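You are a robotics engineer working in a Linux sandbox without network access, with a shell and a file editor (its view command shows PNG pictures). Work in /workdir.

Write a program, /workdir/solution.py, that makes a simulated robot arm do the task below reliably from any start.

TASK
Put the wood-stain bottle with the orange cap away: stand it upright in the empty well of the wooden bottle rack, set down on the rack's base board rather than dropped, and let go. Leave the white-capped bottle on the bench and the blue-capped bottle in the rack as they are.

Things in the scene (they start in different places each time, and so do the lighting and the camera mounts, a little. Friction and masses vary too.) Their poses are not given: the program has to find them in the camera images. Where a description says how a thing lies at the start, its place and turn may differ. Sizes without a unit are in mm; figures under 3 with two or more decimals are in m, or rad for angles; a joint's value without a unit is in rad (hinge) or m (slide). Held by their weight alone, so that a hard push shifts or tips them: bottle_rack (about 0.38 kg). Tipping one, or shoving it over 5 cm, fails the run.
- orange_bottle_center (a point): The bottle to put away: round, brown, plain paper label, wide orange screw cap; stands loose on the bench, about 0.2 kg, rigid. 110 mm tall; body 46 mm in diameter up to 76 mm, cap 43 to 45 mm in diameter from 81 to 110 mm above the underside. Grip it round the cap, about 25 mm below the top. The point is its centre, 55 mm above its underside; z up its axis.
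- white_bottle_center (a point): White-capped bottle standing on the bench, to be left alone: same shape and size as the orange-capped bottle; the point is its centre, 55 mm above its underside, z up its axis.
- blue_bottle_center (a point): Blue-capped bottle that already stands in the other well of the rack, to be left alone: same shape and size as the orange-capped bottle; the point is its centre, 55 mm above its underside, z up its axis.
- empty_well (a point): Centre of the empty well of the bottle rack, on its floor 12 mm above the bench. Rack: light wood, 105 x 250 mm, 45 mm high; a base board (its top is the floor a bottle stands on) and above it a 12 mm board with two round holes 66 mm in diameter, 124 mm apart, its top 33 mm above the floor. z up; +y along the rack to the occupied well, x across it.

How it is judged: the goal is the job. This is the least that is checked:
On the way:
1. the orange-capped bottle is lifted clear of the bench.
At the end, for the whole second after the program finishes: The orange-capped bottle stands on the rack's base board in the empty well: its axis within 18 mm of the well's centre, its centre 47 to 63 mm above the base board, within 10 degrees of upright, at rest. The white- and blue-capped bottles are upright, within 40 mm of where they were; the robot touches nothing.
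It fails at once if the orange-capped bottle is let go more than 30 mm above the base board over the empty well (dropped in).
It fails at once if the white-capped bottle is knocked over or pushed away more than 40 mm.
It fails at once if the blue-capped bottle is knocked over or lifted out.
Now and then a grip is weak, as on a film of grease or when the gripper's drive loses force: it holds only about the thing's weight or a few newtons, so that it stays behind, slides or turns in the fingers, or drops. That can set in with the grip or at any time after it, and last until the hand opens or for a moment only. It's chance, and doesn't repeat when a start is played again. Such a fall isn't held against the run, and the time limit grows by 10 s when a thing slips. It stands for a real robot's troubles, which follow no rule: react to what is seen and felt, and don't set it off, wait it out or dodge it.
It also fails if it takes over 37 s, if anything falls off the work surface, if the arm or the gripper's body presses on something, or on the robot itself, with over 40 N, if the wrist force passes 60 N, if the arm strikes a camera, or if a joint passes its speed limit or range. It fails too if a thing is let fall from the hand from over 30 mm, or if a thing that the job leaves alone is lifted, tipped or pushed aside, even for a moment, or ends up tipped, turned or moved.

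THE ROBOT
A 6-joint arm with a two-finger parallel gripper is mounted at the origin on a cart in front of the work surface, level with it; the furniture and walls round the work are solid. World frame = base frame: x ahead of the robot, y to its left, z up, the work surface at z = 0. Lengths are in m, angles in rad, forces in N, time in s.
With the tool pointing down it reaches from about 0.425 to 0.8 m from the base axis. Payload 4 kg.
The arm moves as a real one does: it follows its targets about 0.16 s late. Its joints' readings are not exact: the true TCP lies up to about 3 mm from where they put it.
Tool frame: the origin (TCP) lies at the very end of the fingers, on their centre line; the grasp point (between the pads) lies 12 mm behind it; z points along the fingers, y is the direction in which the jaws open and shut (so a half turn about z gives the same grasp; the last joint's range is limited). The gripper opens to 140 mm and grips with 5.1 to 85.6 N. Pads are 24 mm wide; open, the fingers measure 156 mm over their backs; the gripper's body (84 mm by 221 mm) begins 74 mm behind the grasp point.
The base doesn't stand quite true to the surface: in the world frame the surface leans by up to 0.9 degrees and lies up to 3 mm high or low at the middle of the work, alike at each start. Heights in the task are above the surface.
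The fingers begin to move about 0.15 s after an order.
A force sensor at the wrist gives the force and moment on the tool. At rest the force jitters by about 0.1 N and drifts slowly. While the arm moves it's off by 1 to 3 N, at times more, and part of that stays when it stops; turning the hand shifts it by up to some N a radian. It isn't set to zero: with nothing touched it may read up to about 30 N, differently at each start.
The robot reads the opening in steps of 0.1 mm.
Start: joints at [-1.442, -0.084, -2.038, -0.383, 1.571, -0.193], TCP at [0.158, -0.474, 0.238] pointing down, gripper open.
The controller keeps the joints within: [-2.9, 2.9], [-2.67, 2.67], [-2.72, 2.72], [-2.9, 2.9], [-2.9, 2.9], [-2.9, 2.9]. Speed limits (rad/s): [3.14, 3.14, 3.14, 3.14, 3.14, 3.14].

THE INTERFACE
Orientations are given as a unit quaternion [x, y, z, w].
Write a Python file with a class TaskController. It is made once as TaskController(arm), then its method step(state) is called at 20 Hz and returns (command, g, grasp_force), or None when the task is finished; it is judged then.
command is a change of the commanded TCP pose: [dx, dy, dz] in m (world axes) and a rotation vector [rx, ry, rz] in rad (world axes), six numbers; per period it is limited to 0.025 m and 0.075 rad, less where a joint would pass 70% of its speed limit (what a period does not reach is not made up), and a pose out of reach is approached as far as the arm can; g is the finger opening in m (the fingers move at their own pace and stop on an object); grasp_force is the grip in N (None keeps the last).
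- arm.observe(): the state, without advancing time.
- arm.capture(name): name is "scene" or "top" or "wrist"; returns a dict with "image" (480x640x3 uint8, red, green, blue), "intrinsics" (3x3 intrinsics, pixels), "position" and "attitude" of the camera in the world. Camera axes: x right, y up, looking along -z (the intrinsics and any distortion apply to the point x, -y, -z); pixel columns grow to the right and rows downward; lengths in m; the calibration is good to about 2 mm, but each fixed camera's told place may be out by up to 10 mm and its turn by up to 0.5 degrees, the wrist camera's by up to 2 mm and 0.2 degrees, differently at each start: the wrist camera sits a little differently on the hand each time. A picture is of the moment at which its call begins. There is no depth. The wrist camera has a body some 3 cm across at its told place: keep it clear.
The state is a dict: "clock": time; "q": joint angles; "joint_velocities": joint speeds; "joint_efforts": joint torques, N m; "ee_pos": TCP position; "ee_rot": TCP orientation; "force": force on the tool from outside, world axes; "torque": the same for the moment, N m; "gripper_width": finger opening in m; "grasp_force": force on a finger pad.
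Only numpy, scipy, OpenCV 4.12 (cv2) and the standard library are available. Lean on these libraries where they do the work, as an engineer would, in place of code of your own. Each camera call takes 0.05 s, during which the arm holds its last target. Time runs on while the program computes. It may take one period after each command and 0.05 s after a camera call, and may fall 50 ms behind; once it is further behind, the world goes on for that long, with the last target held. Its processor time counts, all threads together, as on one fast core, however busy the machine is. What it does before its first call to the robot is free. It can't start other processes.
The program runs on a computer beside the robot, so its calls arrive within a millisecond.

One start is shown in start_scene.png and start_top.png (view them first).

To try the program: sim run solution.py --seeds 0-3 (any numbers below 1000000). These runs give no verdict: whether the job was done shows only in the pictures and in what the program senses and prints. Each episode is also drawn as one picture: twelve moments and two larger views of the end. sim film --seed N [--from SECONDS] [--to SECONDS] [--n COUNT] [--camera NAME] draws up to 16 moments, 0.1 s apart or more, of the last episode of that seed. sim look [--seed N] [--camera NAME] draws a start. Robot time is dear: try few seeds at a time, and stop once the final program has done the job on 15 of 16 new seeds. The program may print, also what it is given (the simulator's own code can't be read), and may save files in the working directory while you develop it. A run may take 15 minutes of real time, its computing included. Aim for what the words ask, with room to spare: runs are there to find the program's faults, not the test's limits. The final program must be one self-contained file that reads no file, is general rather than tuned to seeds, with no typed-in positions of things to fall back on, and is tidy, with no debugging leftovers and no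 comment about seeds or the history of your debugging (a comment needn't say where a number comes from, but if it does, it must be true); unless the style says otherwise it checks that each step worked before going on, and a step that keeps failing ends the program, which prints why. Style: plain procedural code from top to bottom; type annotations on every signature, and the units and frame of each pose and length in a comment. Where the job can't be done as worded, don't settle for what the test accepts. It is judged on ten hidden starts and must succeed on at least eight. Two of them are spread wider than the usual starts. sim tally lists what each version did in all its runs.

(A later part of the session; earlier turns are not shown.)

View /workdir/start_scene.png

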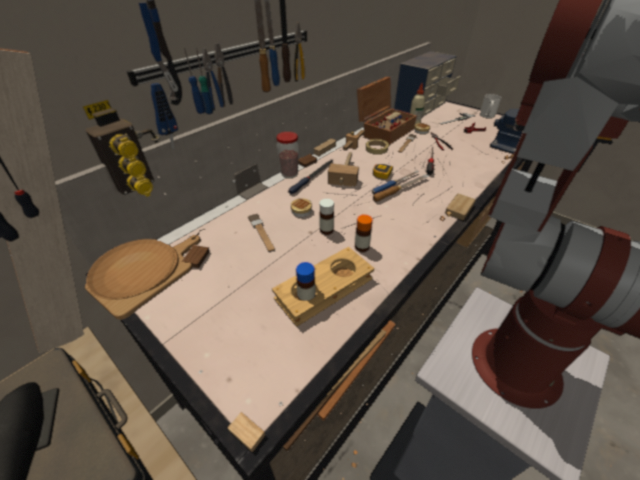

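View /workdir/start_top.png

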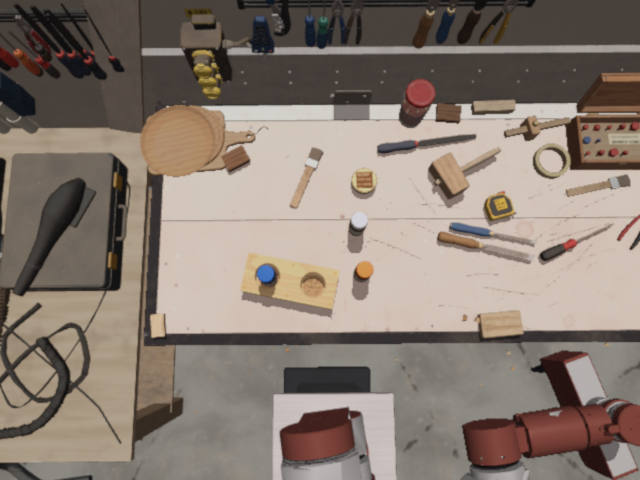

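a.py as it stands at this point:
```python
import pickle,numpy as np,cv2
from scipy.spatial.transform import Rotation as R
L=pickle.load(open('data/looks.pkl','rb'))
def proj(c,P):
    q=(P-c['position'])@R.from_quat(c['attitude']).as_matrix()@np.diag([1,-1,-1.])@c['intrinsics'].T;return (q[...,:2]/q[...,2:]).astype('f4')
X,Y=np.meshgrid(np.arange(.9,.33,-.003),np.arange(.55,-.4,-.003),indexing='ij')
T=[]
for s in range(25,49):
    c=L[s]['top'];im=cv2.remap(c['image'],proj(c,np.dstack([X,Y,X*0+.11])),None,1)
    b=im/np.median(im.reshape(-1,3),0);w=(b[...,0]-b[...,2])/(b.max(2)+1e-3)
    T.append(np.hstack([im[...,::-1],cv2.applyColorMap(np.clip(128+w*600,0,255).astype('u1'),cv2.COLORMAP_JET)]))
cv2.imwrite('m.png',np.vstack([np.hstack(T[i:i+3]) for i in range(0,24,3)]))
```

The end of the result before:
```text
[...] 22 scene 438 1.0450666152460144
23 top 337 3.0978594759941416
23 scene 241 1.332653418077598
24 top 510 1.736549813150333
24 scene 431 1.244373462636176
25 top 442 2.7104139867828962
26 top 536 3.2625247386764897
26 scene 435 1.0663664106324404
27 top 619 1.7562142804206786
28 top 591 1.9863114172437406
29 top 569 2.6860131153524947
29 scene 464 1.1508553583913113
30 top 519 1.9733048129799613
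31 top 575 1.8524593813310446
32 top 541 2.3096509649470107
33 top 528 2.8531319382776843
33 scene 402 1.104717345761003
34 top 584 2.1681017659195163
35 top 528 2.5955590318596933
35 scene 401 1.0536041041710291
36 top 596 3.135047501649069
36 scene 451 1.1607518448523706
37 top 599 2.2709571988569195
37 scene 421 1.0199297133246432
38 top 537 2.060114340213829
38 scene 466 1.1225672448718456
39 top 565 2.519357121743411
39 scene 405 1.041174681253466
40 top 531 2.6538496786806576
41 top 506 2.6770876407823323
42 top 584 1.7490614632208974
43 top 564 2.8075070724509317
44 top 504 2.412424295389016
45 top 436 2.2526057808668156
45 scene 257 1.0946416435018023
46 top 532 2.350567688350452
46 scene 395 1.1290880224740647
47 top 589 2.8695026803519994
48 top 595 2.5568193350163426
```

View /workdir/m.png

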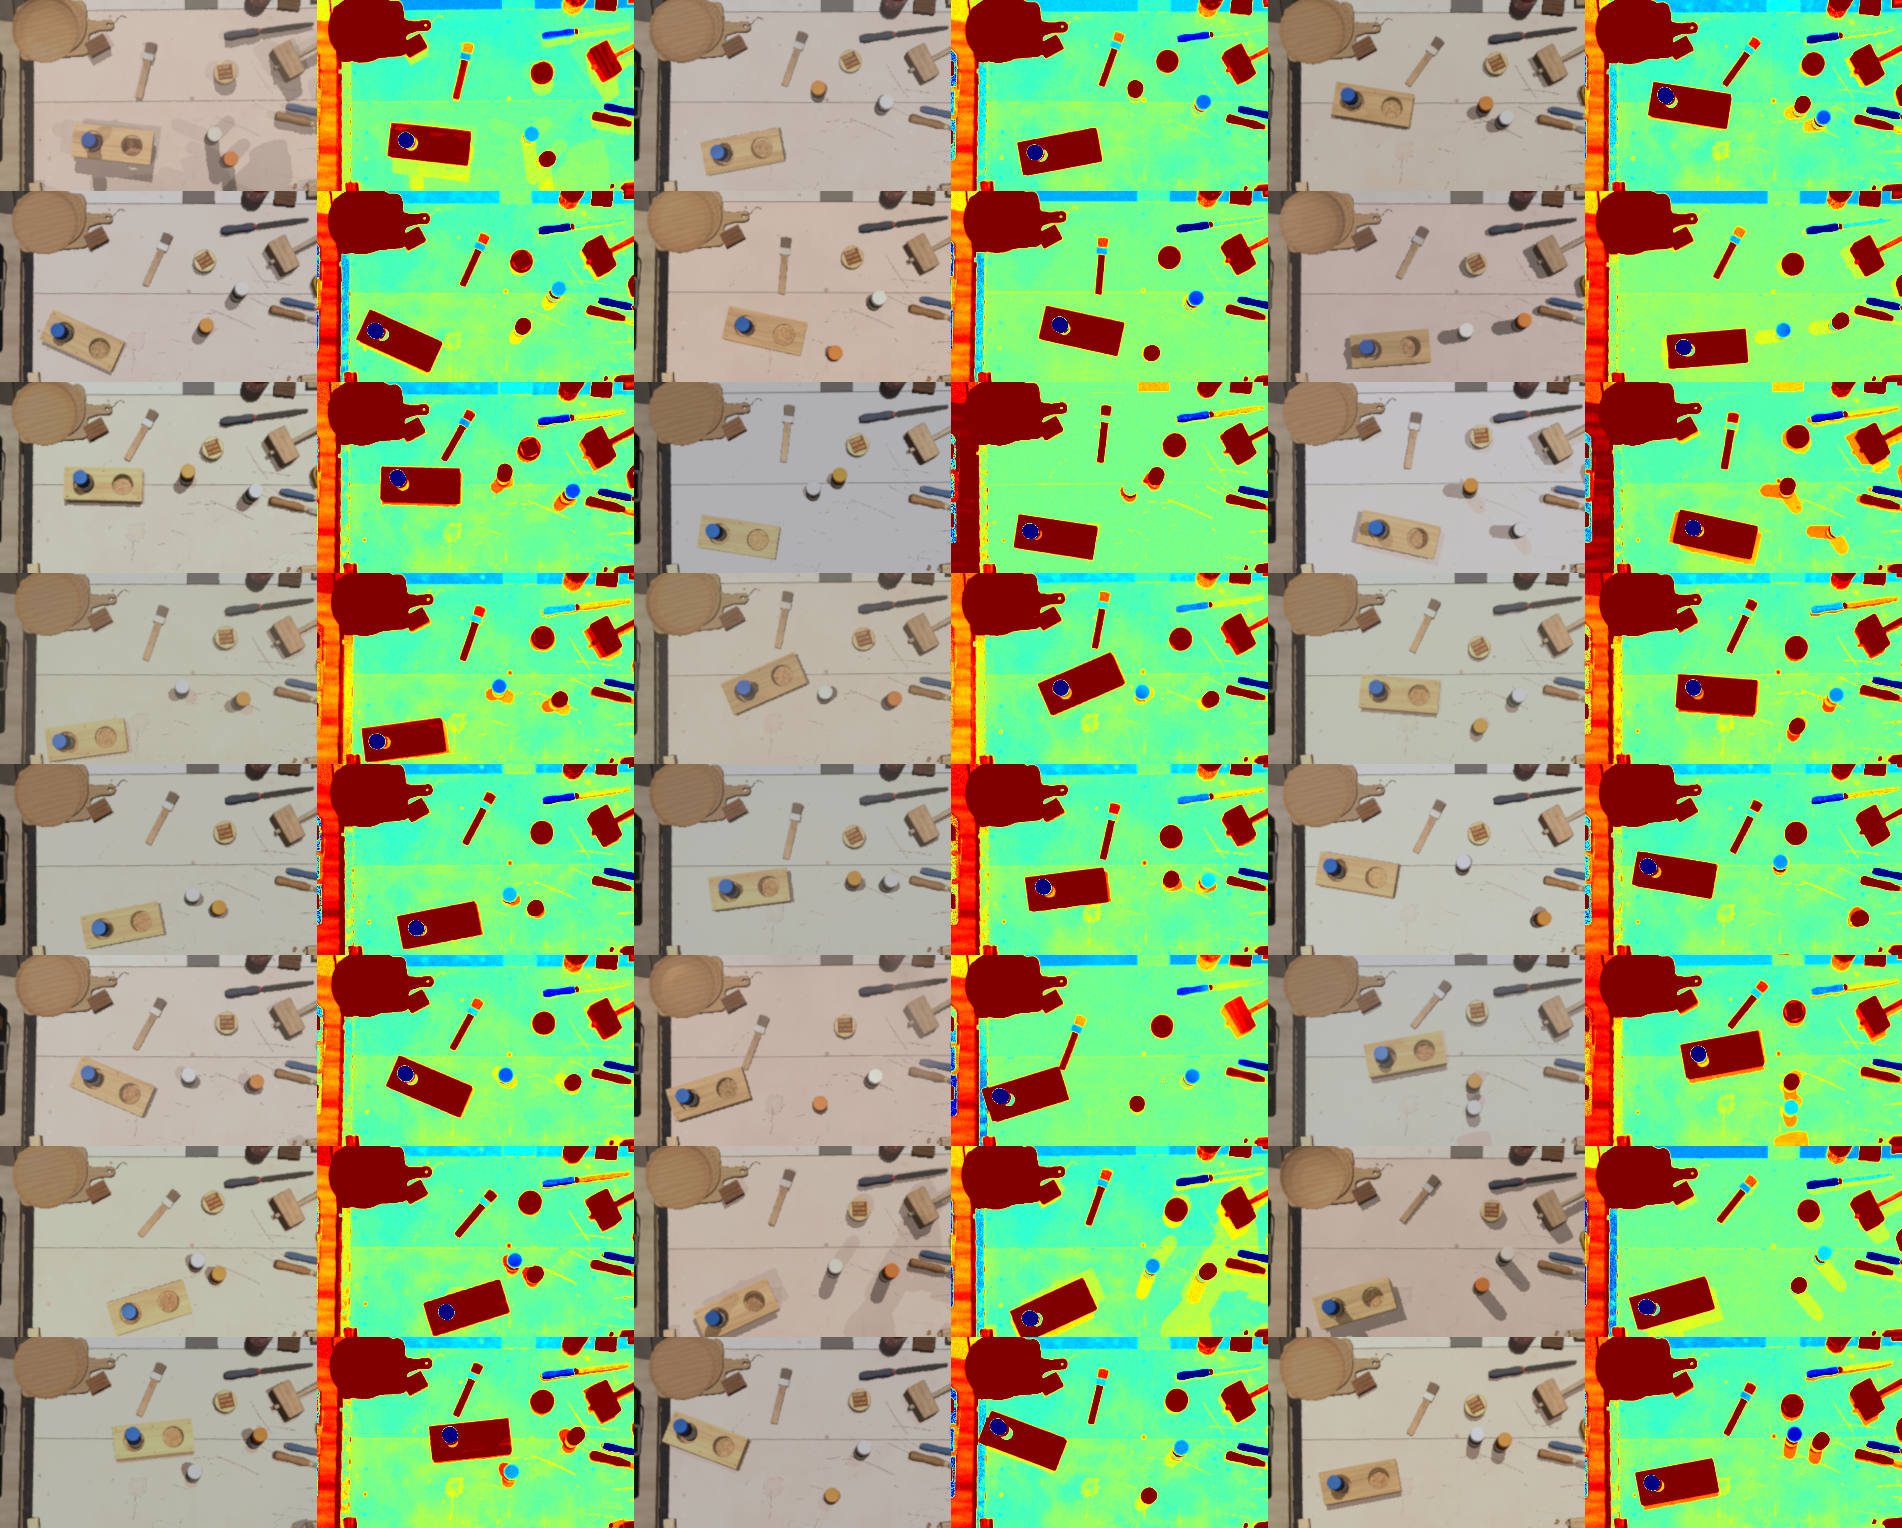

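```bash
cd /workdir; cat > p1.py <<'E'
"""Stand the orange-capped bottle in the empty well of the bottle rack.

Units are m, rad, N and s. Poses are in the world frame (x ahead, y left, z up, bench at z = 0)
unless a comment says otherwise. Steps that move the arm are generators of controller orders.
"""
from collections.abc import Callable, Generator
from typing import Any

import cv2
import numpy as np
from scipy import ndimage, optimize
from scipy.spatial.transform import Rotation

Array = np.ndarray
Shot = dict[str, Any]   # what arm.capture returns
State = dict[str, Any]  # what arm.observe returns
Robot = dict[str, Any]  # "arm", and "opening": the ordered finger opening in m
Order = tuple[Array, float, float]  # world pose change (m, rad), opening (m), grip (N)
Steps = Generator[Order, None, Any]

# Bottles: m, heights above the underside.
BOTTLE_HEIGHT = 0.110
BOTTLE_RADIUS = 0.023
CAP_RADIUS = 0.022
CAP_BOTTOM = 0.081
CAP_MIDDLE = 0.0955

# Rack: m, heights above the bench.
RACK_LENGTH = 0.250
RACK_WIDTH = 0.105
RACK_TOP = 0.045
WELL_FLOOR = 0.012
WELL_RADIUS = 0.033
WELL_SPACING = 0.124

REACH = (0.425, 0.80)  # m from the base axis, tool pointing down


# ---------------------------------------------------------------- pictures

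def project(shot: Shot, points: Array) -> Array:
    """Pixel (column, row) of world points (m)."""
    axes = Rotation.from_quat(shot["attitude"]).as_matrix() * [1, -1, -1]
    rays = (points - shot["position"]) @ (axes @ shot["intrinsics"].T)
    return (rays[..., :2] / np.maximum(rays[..., 2:], 1e-6)).astype(np.float32)


def sample(shot: Shot, points: Array) -> Array:
    """Colours of a picture at a 2-D array of world points (m); black outside the picture."""
    return cv2.remap(shot["image"], project(shot, points), None, cv2.INTER_LINEAR).astype(np.float32)


def plane(centre: Array, half: tuple[float, float], cell: float, z: float) -> Array:
    """Level grid of world points at height z round centre (xy), half its extent and its cell in m."""
    x, y = (c + np.arange(-h, h + cell / 2, cell) for c, h in zip(centre, half))
    return np.stack(np.meshgrid(x, y, [z], indexing="ij"), axis=-1)[:, :, 0]


def work_area(z: float) -> Array:
    """Grid of world points (m) at height z that covers what the arm reaches of the bench."""
    return plane(np.array([0.58, 0.0]), (0.28, 0.60), 0.004, z)


def balanced(shot: Shot) -> Shot:
    """A fixed camera's picture with its colours scaled so that the bench is (1, 1, 1)."""
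    bench = np.median(sample(shot, work_area(0.0)[::4, ::4]), axis=(0, 1))
    return {**shot, "image": shot["image"].astype(np.float32) / np.maximum(bench, 1.0)}


def warmth(colours: Array) -> Array:
    """Red against blue, -1 to 1, whatever the brightness."""
    red, blue = colours[..., 0], colours[..., 2]
    return (red - blue) / (np.maximum(red, blue) + 1e-3)


def ramp(values: Array, low: float, high: float) -> Array:
    """Soft threshold: 0 at low, 1 at high."""
    return np.clip((values - low) / (high - low), 0.0, 1.0)


def disc_mean(values: Array, radius: float) -> Array:
    """Mean of a map over a disc (radius in cells) round each cell."""
    size = 2 * int(radius) + 1
    disc = cv2.getStructuringElement(cv2.MORPH_ELLIPSE, (size, size)).astype(np.float32)
    return cv2.filter2D(values.astype(np.float32), -1, disc / disc.sum())


def roundness(colours: Array, radius: float) -> Array:
    """For each cell of a map, how much of a circle (radius in cells) round it runs along an edge."""
    logs = np.log(cv2.GaussianBlur(colours, (0, 0), 0.8) + 0.1 * colours.mean() + 1e-6)
    down = cv2.Sobel(logs, -1, 0, 1, scale=0.125)
    across = cv2.Sobel(logs, -1, 1, 0, scale=0.125)
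    energy = (down ** 2 + across ** 2).sum(axis=2) + 0.02 ** 2
    cos2 = (down ** 2 - across ** 2).sum(axis=2) / energy
    sin2 = (2 * down * across).sum(axis=2) / energy
    span = np.arange(-int(radius) - 2, int(radius) + 3)
    offsets = span[:, None] + 1j * span
    ring = np.maximum(1.0 - np.abs(np.abs(offsets) - radius), 0.0)
    kernel = ring / ring.sum() * np.exp(2j * np.angle(offsets))
    return cv2.filter2D(cos2, -1, kernel.real.copy()) + cv2.filter2D(sin2, -1, kernel.imag.copy())


def peak(grid: Array, score: Array) -> tuple[Array, float]:
    """World xy (m) of the best cell of a grid, and its score."""
    best = np.unravel_index(np.argmax(score), score.shape)
    return grid[best][:2].copy(), float(score[best])


def heading(angle: float) -> Array:
    """Level unit vector (world xyz) at an angle (rad) from world x."""
    return np.array([np.cos(angle), np.sin(angle), 0.0])


# ---------------------------------------------------------------- survey with the fixed cameras

def side_colours(scene: Shot, z: float) -> Array:
    """For a bottle in each cell of the work area, the colour seen on its side at world height z (m)."""
    grid = work_area(z)
    towards = (scene["position"] - grid) * [1, 1, 0]
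    return sample(scene, grid + BOTTLE_RADIUS * towards / np.linalg.norm(towards, axis=2, keepdims=True))


def cap_score(top: Shot, z: float, tint: Callable[[Array], Array], side: Array) -> Array:
    """Map over the work area: a round cap of a tint at world height z (m), borne out by the side view."""
    colours = sample(top, work_area(z))
    radius = CAP_RADIUS / 0.004  # cells
    side = ndimage.maximum_filter(side, 17)  # the cameras may disagree by some 30 mm
    return roundness(colours, radius) * disc_mean(tint(colours), radius - 1) ** 2 * (0.2 + 0.8 * side)


def white_tint(colours: Array) -> Array:
    """How white a balanced colour is, 0 to 1."""
    return ramp(colours.min(axis=2), 0.6, 0.85) * ramp(np.abs(warmth(colours)), 0.3, 0.18)


def survey_maps(top, scene):
    z=BOTTLE_HEIGHT
    orange = cap_score(top, z, lambda c: ramp(warmth(c), 0.3, 0.5), disc_mean(ramp(warmth(side_colours(scene, 0.1)), 0.5, 0.7),3))
    blue = cap_score(top, z+WELL_FLOOR, lambda c: ramp(warmth(c), -0.25, -0.45), disc_mean(ramp(warmth(side_colours(scene, 0.112)), -0.3, -0.5),3))
    cap, neck, label = (disc_mean(side_colours(scene, h)[..., 2], 1) for h in (0.115, 0.072, 0.04))
    white = cap_score(top, z, white_tint, disc_mean(ramp(cap, 0.5, 0.8) * ramp(neck, 0.45, 0.25)*ramp(label-neck,-.1,.1),2))
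    return orange, blue, white
E
cat > a.py <<'E'
from p1 import *
import pickle,time
L=pickle.load(open('data/looks.pkl','rb'));T=[]
for s in L:
    t=time.time();top,sc=balanced(L[s]['top']),balanced(L[s]['scene']);M=survey_maps(top,sc);t=time.time()-t
    g=work_area(.11);im=L[s]['top']['image'].copy();o=f'{s} {t:.2f}'
    for m,col in zip(M,[(255,0,0),(0,255,255),(0,160,0)]):
        p,v=peak(g,m);p2,v2=peak(g,m*(np.linalg.norm(g[...,:2]-p,axis=2)>.04));o+=f' | {p.round(2)} {v:.2f} {v2:.2f}'
        cv2.circle(im,project(top,np.r_[p,.11]).round().astype(int).tolist(),13,col,1)
    print(o);T.append(cv2.resize(im[130:340,130:460,::-1],None,fx=.8,fy=.8,interpolation=cv2.INTER_AREA))
cv2.imwrite('m.png',np.vstack([np.hstack(T[i:i+6]) for i in range(0,48,6)]))
E
python3 a.py
```

View /workdir/m.png

```text
1 0.08 | [ 0.48 -0.05] 0.79 0.18 | [0.6  0.38] 0.83 0.07 | [ 0.53 -0.16] 0.58 0.32
2 0.08 | [ 0.52 -0.09] 0.78 0.14 | [0.47 0.37] 0.78 0.07 | [0.48 0.  ] 0.64 0.32
3 0.08 | [ 0.47 -0.24] 0.77 0.11 | [0.48 0.27] 0.84 0.06 | [ 0.53 -0.04] 0.76 0.41
4 0.08 | [0.7  0.01] 0.76 0.13 | [0.59 0.28] 0.83 0.01 | [ 0.53 -0.18] 0.35 0.24
5 0.08 | [ 0.46 -0.08] 0.82 0.23 | [0.61 0.19] 0.82 0.01 | [0.46 0.04] 0.56 0.25
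6 0.08 | [ 0.37 -0.25] 0.77 0.12 | [0.6  0.28] 0.85 0.00 | [ 0.6  -0.09] 0.27 0.22
7 0.08 | [ 0.48 -0.  ] 0.87 0.13 | [0.43 0.33] 0.85 0.03 | [ 0.48 -0.25] 0.48 0.21
8 0.08 | [ 0.4  -0.25] 0.76 0.12 | [0.46 0.34] 0.80 0.01 | [ 0.46 -0.08] 0.47 0.22
9 0.08 | [ 0.52 -0.06] 0.72 0.16 | [0.64 0.37] 0.79 0.02 | [ 0.47 -0.01] 0.47 0.38
10 0.08 | [ 0.6  -0.04] 0.76 0.13 | [0.59 0.23] 0.89 0.04 | [ 0.55 -0.19] 0.57 0.24
11 0.07 | [ 0.52 -0.01] 0.80 0.11 | [0.46 0.31] 0.83 0.11 | [ 0.59 -0.22] 0.56 0.40
12 0.08 | [0.7  0.09] 0.31 0.11 | [0.59 0.29] 0.84 0.05 | [ 0.5  -0.22] 0.44 0.41
13 0.08 | [0.66 0.11] 0.79 0.08 | [0.59 0.42] 0.85 0.01 | [ 0.48 -0.2 ] 0.79 0.25
14 0.08 | [0.51 0.07] 0.81 0.11 | [0.52 0.32] 0.90 0.03 | [ 0.52 -0.15] 0.48 0.20
15 0.07 | [ 0.63 -0.01] 0.40 0.10 | [0.63 0.37] 0.85 0.00 | [0.69 0.41] 0.36 0.33
16 0.07 | [0.44 0.03] 0.87 0.17 | [0.43 0.33] 0.85 0.02 | [ 0.52 -0.16] 0.40 0.26
17 0.08 | [ 0.56 -0.04] 0.75 0.35 | [0.66 0.35] 0.84 0.01 | [ 0.46 -0.12] 0.58 0.33
18 0.08 | [0.55 0.01] 0.80 0.11 | [0.54 0.33] 0.85 0.09 | [ 0.61 -0.2 ] 0.60 0.30
19 0.08 | [0.57 0.01] 0.77 0.11 | [0.64 0.29] 0.86 0.07 | [ 0.52 -0.23] 0.76 0.42
20 0.08 | [ 0.53 -0.21] 0.73 0.07 | [0.53 0.31] 0.92 0.00 | [ 0.57 -0.02] 0.82 0.29
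21 0.08 | [ 0.64 -0.22] 0.74 0.28 | [0.51 0.3 ] 0.87 0.06 | [ 0.57 -0.04] 0.48 0.36
22 0.08 | [0.44 0.05] 0.84 0.12 | [0.56 0.28] 0.82 0.01 | [ 0.55 -0.2 ] 0.27 0.18
23 0.08 | [ 0.6  -0.02] 0.82 0.12 | [0.5  0.32] 0.83 0.06 | [ 0.46 -0.19] 0.57 0.43
24 0.08 | [ 0.59 -0.18] 0.72 0.22 | [0.39 0.33] 0.83 0.02 | [ 0.54 -0.02] 0.31 0.29
25 0.08 | [ 0.42 -0.14] 0.78 0.05 | [0.48 0.28] 0.88 0.00 | [ 0.5 -0.1] 0.59 0.57
26 0.08 | [0.64 0.  ] 0.81 0.09 | [0.44 0.3 ] 0.87 0.02 | [ 0.6 -0.2] 0.55 0.33
27 0.08 | [ 0.58 -0.1 ] 0.76 0.21 | [0.62 0.31] 0.81 0.07 | [ 0.55 -0.17] 0.60 0.36
28 0.07 | [ 0.49 -0.06] 0.81 0.19 | [0.48 0.38] 0.82 0.06 | [ 0.61 -0.17] 0.36 0.25
29 0.07 | [ 0.41 -0.05] 0.93 0.20 | [0.5  0.22] 0.86 0.11 | [ 0.58 -0.18] 0.67 0.38
30 0.07 | [ 0.51 -0.21] 0.76 0.28 | [0.43 0.25] 0.92 0.07 | [ 0.49 -0.05] 0.79 0.31
31 0.07 | [ 0.64 -0.01] 0.51 0.34 | [0.62 0.31] 0.78 0.03 | [ 0.58 -0.22] 0.42 0.27
32 0.07 | [ 0.62 -0.07] 0.76 0.23 | [0.45 0.31] 0.83 0.02 | [0.59 0.02] 0.31 0.30
33 0.07 | [ 0.58 -0.05] 0.77 0.11 | [0.46 0.22] 0.92 0.02 | [ 0.62 -0.36] 0.25 0.22
34 0.07 | [ 0.52 -0.18] 0.55 0.09 | [0.4  0.37] 0.88 0.00 | [0.57 0.  ] 0.43 0.33
35 0.08 | [ 0.52 -0.23] 0.80 0.09 | [0.56 0.22] 0.89 0.00 | [ 0.54 -0.02] 0.64 0.26
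36 0.07 | [ 0.44 -0.09] 0.78 0.10 | [0.56 0.22] 0.85 0.00 | [ 0.54 -0.2 ] 0.52 0.26
37 0.07 | [ 0.46 -0.1 ] 0.79 0.12 | [0.41 0.26] 0.86 0.02 | [ 0.51 -0.03] 0.27 0.18
38 0.07 | [ 0.56 -0.11] 0.78 0.10 | [0.53 0.28] 0.85 0.01 | [ 0.56 -0.22] 0.45 0.25
39 0.07 | [ 0.44 -0.27] 0.79 0.14 | [0.59 0.36] 0.80 0.02 | [ 0.61 -0.04] 0.39 0.21
40 0.08 | [ 0.52 -0.22] 0.77 0.09 | [0.54 0.28] 0.83 0.01 | [ 0.54 -0.02] 0.70 0.37
41 0.08 | [ 0.45 -0.01] 0.83 0.08 | [0.48 0.4 ] 0.82 0.01 | [0.53 0.42] 0.26 0.25
42 0.08 | [ 0.52 -0.07] 0.46 0.08 | [0.6  0.21] 0.86 0.00 | [ 0.44 -0.07] 0.47 0.25
43 0.08 | [ 0.52 -0.11] 0.77 0.12 | [0.4  0.16] 0.93 0.02 | [ 0.56 -0.04] 0.45 0.32
44 0.08 | [ 0.53 -0.22] 0.77 0.11 | [0.38 0.31] 0.87 0.10 | [ 0.54 -0.06] 0.63 0.30
45 0.08 | [ 0.48 -0.09] 0.84 0.24 | [0.42 0.36] 0.80 0.09 | [ 0.67 -0.37] 0.43 0.40
46 0.07 | [ 0.61 -0.23] 0.74 0.10 | [0.61 0.15] 0.85 0.02 | [ 0.5  -0.03] 0.44 0.32
47 0.08 | [ 0.42 -0.04] 0.92 0.12 | [0.63 0.41] 0.79 0.08 | [ 0.58 -0.14] 0.55 0.34
48 0.08 | [ 0.58 -0.15] 0.73 0.20 | [0.46 0.35] 0.84 0.03 | [ 0.62 -0.08] 0.73 0.31
```

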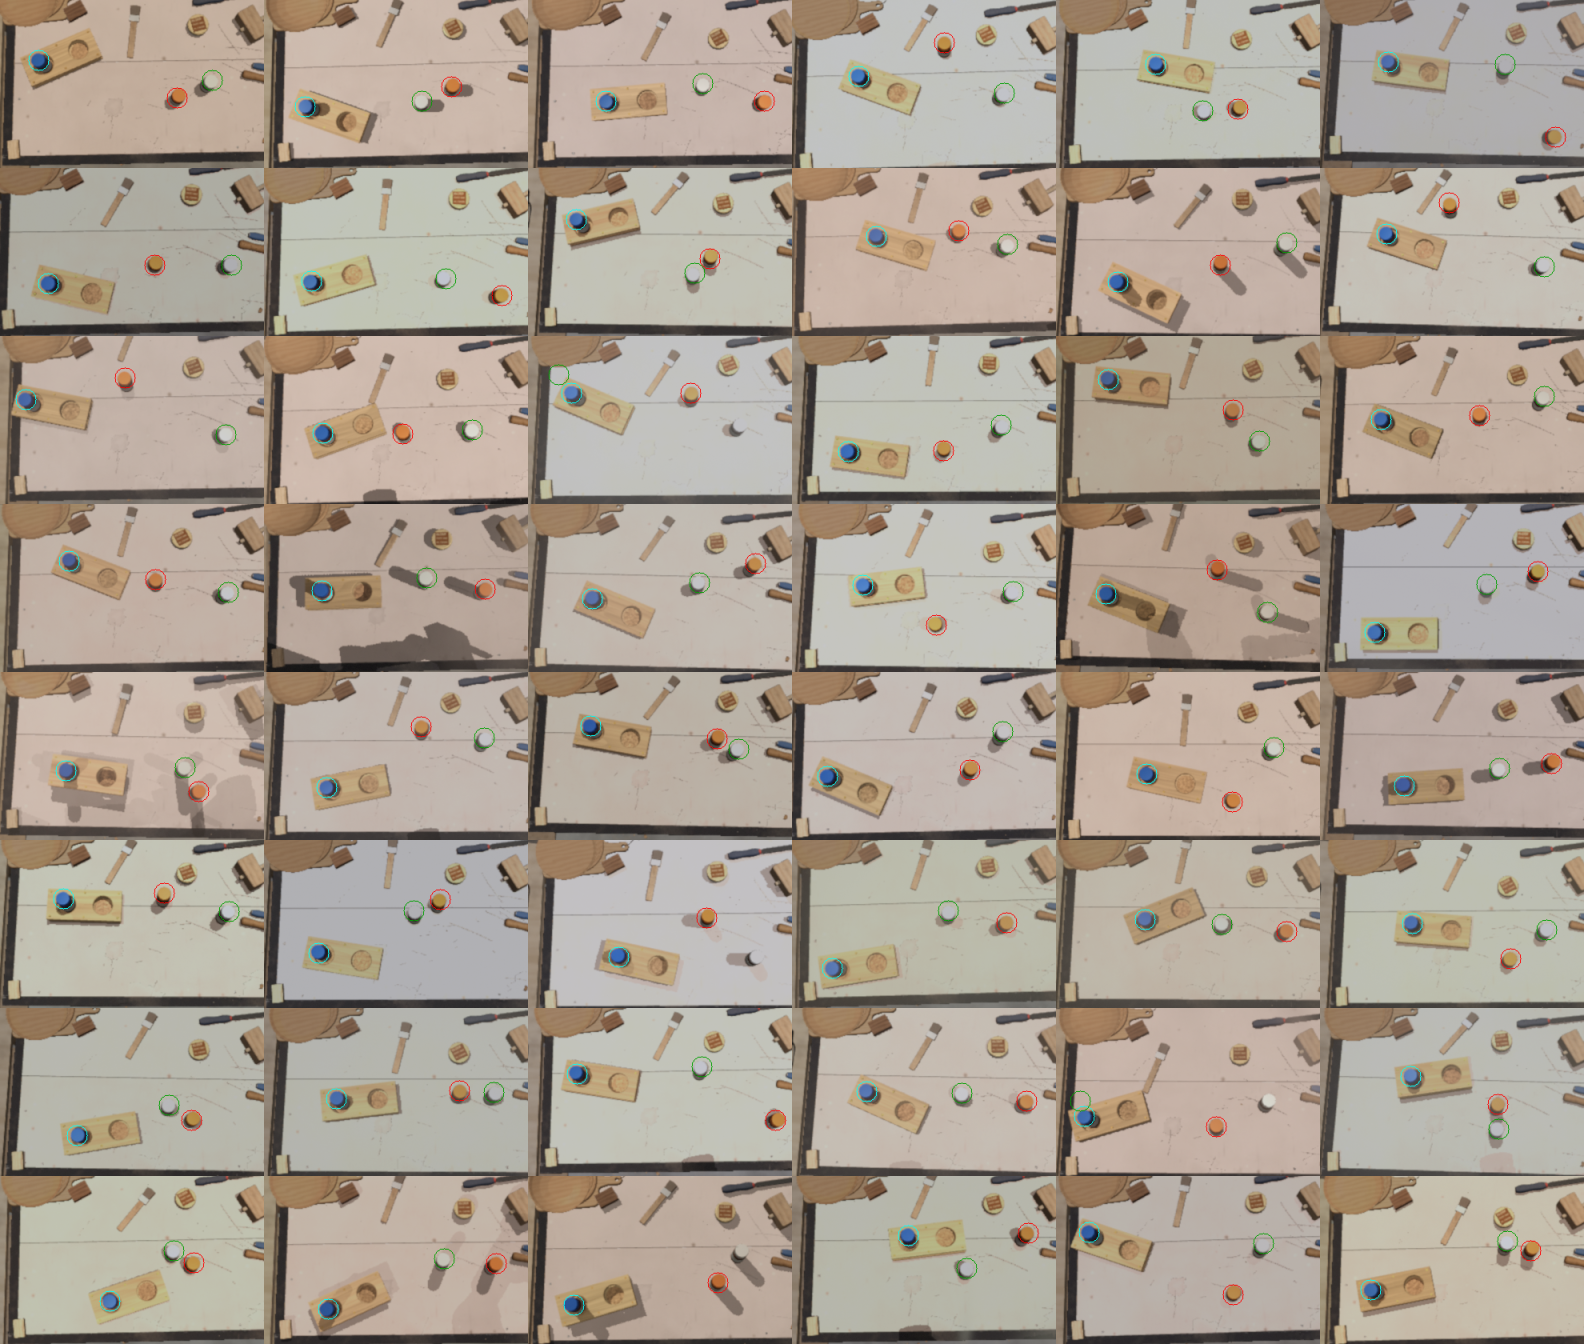

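```bash
cd /workdir; cat > b.py <<'E'
from p1 import *
import pickle
L=pickle.load(open('data/looks.pkl','rb'));T=[]
for s in list(range(1,15))+list(range(16,32)):
    top,sc=balanced(L[s]['top']),balanced(L[s]['scene']);M=survey_maps(top,sc);g=work_area(.11)
    for m in (M[0],M[2]):
        p=np.r_[peak(g,m)[0],0];u=(sc['position']-p)*[1,1,0];u/=np.linalg.norm(u);v=np.cross([0,0,1],u)
        Z,W=np.meshgrid(np.arange(.17,-.03,-.001),np.arange(-.07,.07,.001),indexing='ij')
        im=np.clip(sample(sc,p+.023*u+W[...,None]*v+Z[...,None]*[0,0,1])*200,0,255).astype('u1')[...,::-1].copy();im[[60,170],::4]=0;im[::4,70]=(0,0,255);T.append(im)
cv2.imwrite('m.png',np.vstack([np.hstack(T[i:i+12]) for i in range(0,60,12)]))
E
python3 b.py
```

View /workdir/m.png

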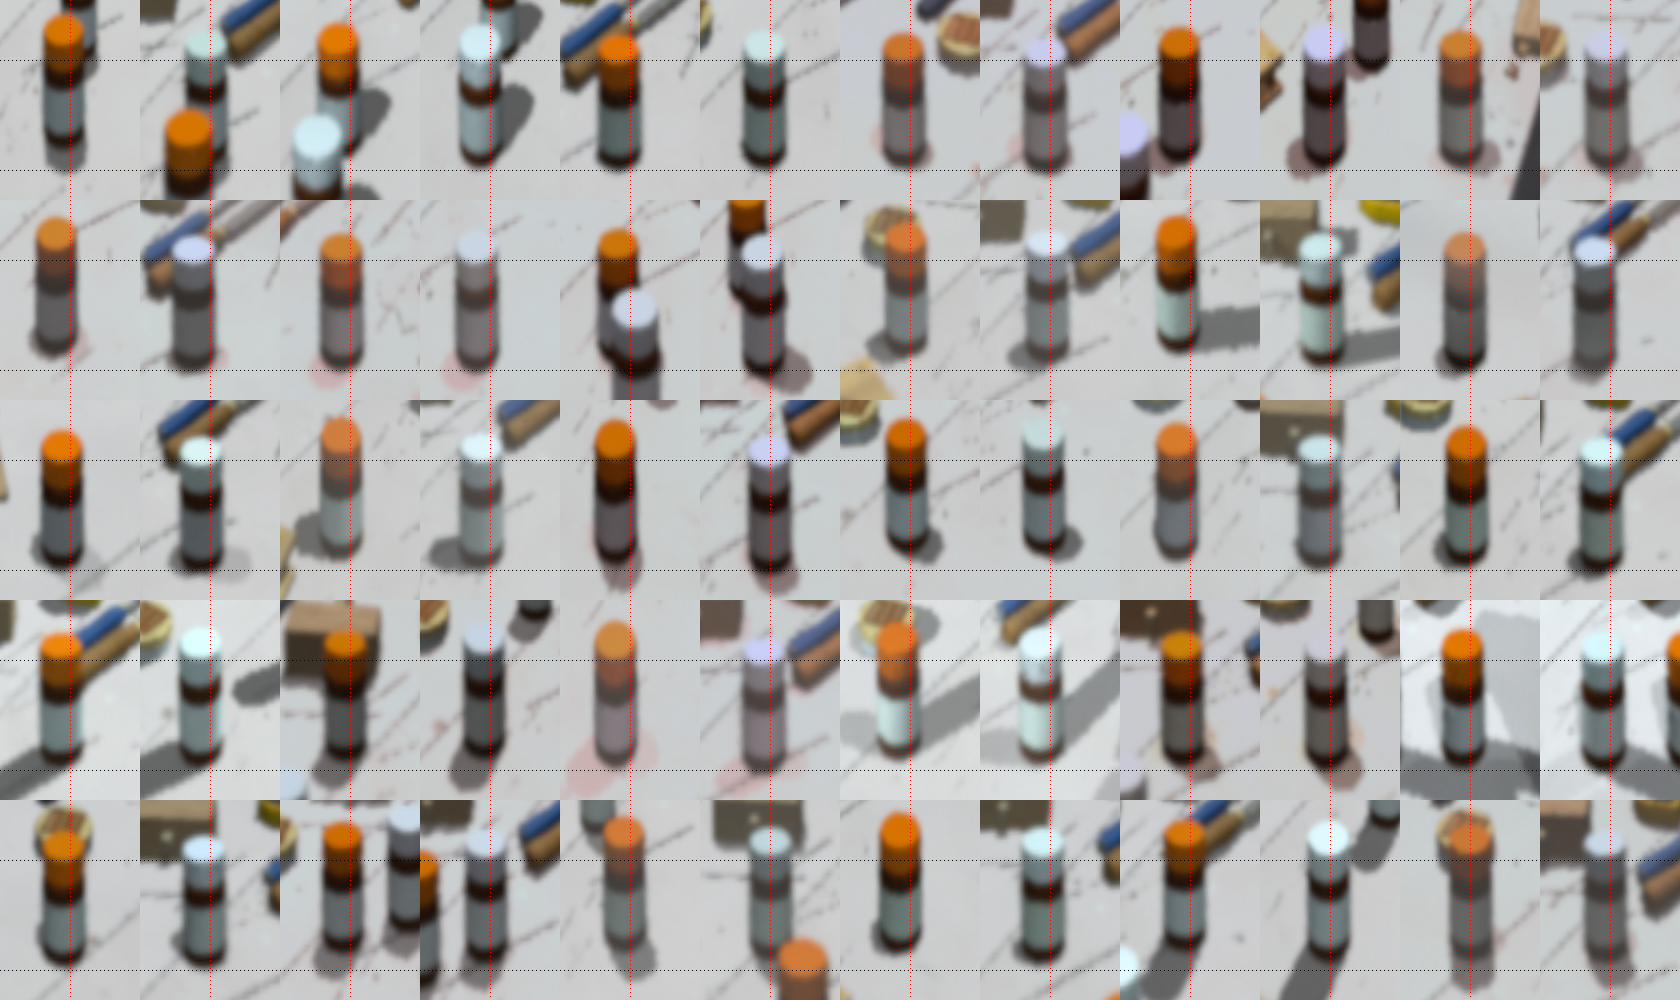

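```bash
cd /workdir; python3 - <<'E'
s=open('p1.py').read()
s=s[:s.index('def cap_score')]+'''def orange_tint(colours: Array) -> Array:
    """How orange balanced colours are, 0 to 1."""
    return ramp(warmth(colours), 0.25, 0.45)


def blue_tint(colours: Array) -> Array:
    """How blue balanced colours are, 0 to 1."""
    return ramp(warmth(colours), -0.25, -0.45)


def white_tint(colours: Array) -> Array:
    """How white balanced colours are, 0 to 1."""
    return ramp(colours.min(axis=2), 0.6, 0.85) * ramp(warmth(colours), 0.12, 0.03)


def white_banding(scene: Shot) -> Array:
    """Map over the work area: a white top, a dark neck between pale cap and label, and a dark foot."""
    lid, cap, neck, label, hem, foot = (side_colours(scene, z)
                                        for z in (0.124, 0.094, 0.070, 0.048, 0.025, 0.006))
    necked = ramp(neck[..., 1] / (np.minimum(cap, label)[..., 1] + 1e-3), 0.9, 0.7)
    footed = ramp(foot[..., 1] / (hem[..., 1] + 1e-3), 1.0, 0.85)
    even = ramp(np.abs(label - hem).max(axis=2), 0.2, 0.08)
    grey = ramp(np.maximum(np.abs(warmth(cap)), np.abs(warmth(label))), 0.35, 0.22)
    return disc_mean(white_tint(lid) * necked * grey * (0.5 + 0.5 * footed * even), 1)


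def cap_score(top: Shot, z: float, tint: Callable[[Array], Array], side: Array) -> Array:
    """Map over the work area: a round cap of a tint at world height z (m), borne out by a side-view map."""
    colours = sample(top, work_area(z))
    radius = CAP_RADIUS / 0.004  # cells
    side = ndimage.maximum_filter(side, 13)  # the two cameras' calibrations disagree
    return roundness(colours, radius) * disc_mean(tint(colours), radius - 1) ** 2 * (0.1 + 0.9 * side)


def survey_maps(top, scene):
    z=BOTTLE_HEIGHT
    orange = cap_score(top, z, orange_tint, disc_mean(ramp(warmth(side_colours(scene, 0.11)), 0.4, 0.6),3))
    blue = cap_score(top, z+WELL_FLOOR, blue_tint, disc_mean(blue_tint(side_colours(scene, 0.122)),3))
    white = cap_score(top, z, white_tint, white_banding(scene))
    return orange, blue, white
'''
open('p1.py','w').write(s)
E
python3 a.py
```

```text
1 0.08 | [ 0.48 -0.05] 0.79 0.10 | [0.6  0.38] 0.83 0.01 | [ 0.53 -0.16] 0.59 0.19
2 0.07 | [ 0.52 -0.09] 0.78 0.13 | [0.47 0.37] 0.78 0.01 | [0.48 0.  ] 0.66 0.23
3 0.08 | [ 0.47 -0.24] 0.78 0.15 | [0.48 0.27] 0.84 0.01 | [ 0.53 -0.04] 0.76 0.20
4 0.07 | [0.7  0.01] 0.76 0.20 | [0.59 0.28] 0.83 0.00 | [ 0.53 -0.18] 0.38 0.23
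5 0.07 | [ 0.46 -0.08] 0.82 0.29 | [0.61 0.19] 0.82 0.00 | [0.46 0.04] 0.56 0.22
6 0.08 | [ 0.37 -0.25] 0.79 0.08 | [0.6  0.28] 0.85 0.00 | [ 0.6  -0.09] 0.31 0.19
7 0.08 | [ 0.48 -0.  ] 0.87 0.07 | [0.43 0.33] 0.85 0.01 | [ 0.48 -0.25] 0.48 0.21
8 0.07 | [ 0.4  -0.25] 0.76 0.23 | [0.46 0.34] 0.80 0.00 | [ 0.46 -0.08] 0.57 0.21
9 0.08 | [ 0.52 -0.06] 0.75 0.25 | [0.64 0.37] 0.79 0.01 | [ 0.47 -0.01] 0.47 0.17
10 0.07 | [ 0.6  -0.04] 0.76 0.06 | [0.59 0.23] 0.89 0.01 | [ 0.55 -0.19] 0.76 0.17
11 0.07 | [ 0.52 -0.01] 0.81 0.13 | [0.46 0.31] 0.83 0.02 | [ 0.59 -0.22] 0.56 0.26
12 0.08 | [0.7  0.09] 0.61 0.20 | [0.59 0.29] 0.84 0.01 | [ 0.5  -0.22] 0.45 0.23
13 0.07 | [0.66 0.11] 0.79 0.05 | [0.59 0.42] 0.85 0.00 | [ 0.48 -0.2 ] 0.79 0.19
14 0.07 | [0.51 0.07] 0.84 0.06 | [0.52 0.32] 0.90 0.01 | [ 0.52 -0.15] 0.81 0.20
15 0.07 | [ 0.63 -0.01] 0.71 0.08 | [0.63 0.37] 0.85 0.00 | [ 0.53 -0.16] 0.33 0.18
16 0.08 | [0.44 0.03] 0.88 0.27 | [0.43 0.33] 0.85 0.01 | [ 0.52 -0.16] 0.40 0.17
17 0.07 | [ 0.56 -0.04] 0.78 0.09 | [0.66 0.35] 0.84 0.00 | [ 0.46 -0.12] 0.58 0.18
18 0.08 | [0.55 0.01] 0.80 0.06 | [0.54 0.33] 0.85 0.01 | [ 0.61 -0.2 ] 0.62 0.22
19 0.08 | [0.57 0.01] 0.77 0.17 | [0.64 0.29] 0.86 0.01 | [ 0.52 -0.23] 0.76 0.20
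20 0.10 | [ 0.53 -0.22] 0.79 0.05 | [0.53 0.31] 0.92 0.00 | [ 0.57 -0.02] 0.83 0.22
21 0.08 | [ 0.64 -0.22] 0.75 0.06 | [0.51 0.3 ] 0.87 0.01 | [ 0.57 -0.04] 0.48 0.18
22 0.08 | [0.44 0.05] 0.92 0.15 | [0.56 0.28] 0.82 0.00 | [ 0.55 -0.2 ] 0.40 0.19
23 0.07 | [ 0.6  -0.02] 0.82 0.12 | [0.5  0.32] 0.83 0.01 | [ 0.46 -0.19] 0.71 0.38
24 0.07 | [ 0.59 -0.18] 0.72 0.28 | [0.39 0.33] 0.83 0.00 | [ 0.54 -0.02] 0.31 0.18
25 0.07 | [ 0.43 -0.14] 0.79 0.05 | [0.48 0.28] 0.88 0.00 | [ 0.5 -0.1] 0.59 0.53
26 0.07 | [0.64 0.  ] 0.81 0.05 | [0.44 0.3 ] 0.87 0.00 | [ 0.6 -0.2] 0.55 0.18
27 0.07 | [ 0.58 -0.1 ] 0.76 0.13 | [0.62 0.31] 0.81 0.01 | [ 0.55 -0.17] 0.60 0.18
28 0.07 | [ 0.49 -0.06] 0.81 0.06 | [0.48 0.38] 0.82 0.01 | [ 0.61 -0.17] 0.43 0.23
29 0.07 | [ 0.41 -0.05] 0.93 0.08 | [0.5  0.22] 0.86 0.02 | [ 0.58 -0.18] 0.67 0.21
30 0.08 | [ 0.51 -0.21] 0.76 0.11 | [0.43 0.25] 0.92 0.01 | [ 0.49 -0.05] 0.80 0.22
31 0.07 | [ 0.64 -0.01] 0.72 0.13 | [0.62 0.31] 0.78 0.01 | [ 0.58 -0.22] 0.47 0.24
32 0.07 | [ 0.62 -0.07] 0.76 0.28 | [0.45 0.31] 0.83 0.01 | [0.59 0.02] 0.31 0.20
33 0.12 | [ 0.58 -0.05] 0.77 0.15 | [0.46 0.22] 0.92 0.01 | [ 0.47 -0.21] 0.28 0.24
34 0.08 | [ 0.52 -0.18] 0.78 0.05 | [0.4  0.37] 0.88 0.00 | [0.57 0.  ] 0.67 0.18
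35 0.07 | [ 0.52 -0.23] 0.81 0.05 | [0.56 0.22] 0.89 0.00 | [ 0.54 -0.02] 0.64 0.21
36 0.07 | [ 0.44 -0.09] 0.80 0.13 | [0.56 0.22] 0.85 0.00 | [ 0.54 -0.2 ] 0.52 0.19
37 0.07 | [ 0.46 -0.1 ] 0.86 0.11 | [0.41 0.26] 0.86 0.01 | [ 0.51 -0.03] 0.48 0.18
38 0.08 | [ 0.56 -0.11] 0.79 0.10 | [0.53 0.28] 0.85 0.00 | [ 0.56 -0.22] 0.45 0.16
39 0.07 | [ 0.44 -0.27] 0.79 0.10 | [0.59 0.36] 0.80 0.01 | [ 0.61 -0.04] 0.55 0.19
40 0.07 | [ 0.52 -0.22] 0.77 0.05 | [0.54 0.28] 0.83 0.00 | [ 0.54 -0.02] 0.70 0.22
41 0.07 | [ 0.45 -0.01] 0.84 0.05 | [0.48 0.4 ] 0.82 0.00 | [ 0.54 -0.18] 0.58 0.15
42 0.08 | [ 0.52 -0.07] 0.77 0.07 | [0.6  0.21] 0.86 0.00 | [ 0.44 -0.07] 0.47 0.22
43 0.08 | [ 0.52 -0.11] 0.77 0.25 | [0.4  0.16] 0.93 0.00 | [ 0.56 -0.04] 0.63 0.25
44 0.08 | [ 0.53 -0.22] 0.77 0.13 | [0.38 0.31] 0.87 0.01 | [ 0.54 -0.06] 0.63 0.29
45 0.07 | [ 0.48 -0.09] 0.84 0.09 | [0.42 0.36] 0.80 0.01 | [ 0.58 -0.16] 0.40 0.27
46 0.07 | [ 0.61 -0.23] 0.74 0.07 | [0.61 0.15] 0.85 0.00 | [ 0.5  -0.03] 0.58 0.20
47 0.07 | [ 0.42 -0.04] 0.92 0.17 | [0.63 0.41] 0.79 0.01 | [ 0.58 -0.14] 0.56 0.17
48 0.07 | [ 0.6  -0.16] 0.73 0.20 | [0.46 0.35] 0.84 0.01 | [ 0.62 -0.08] 0.73 0.27
```

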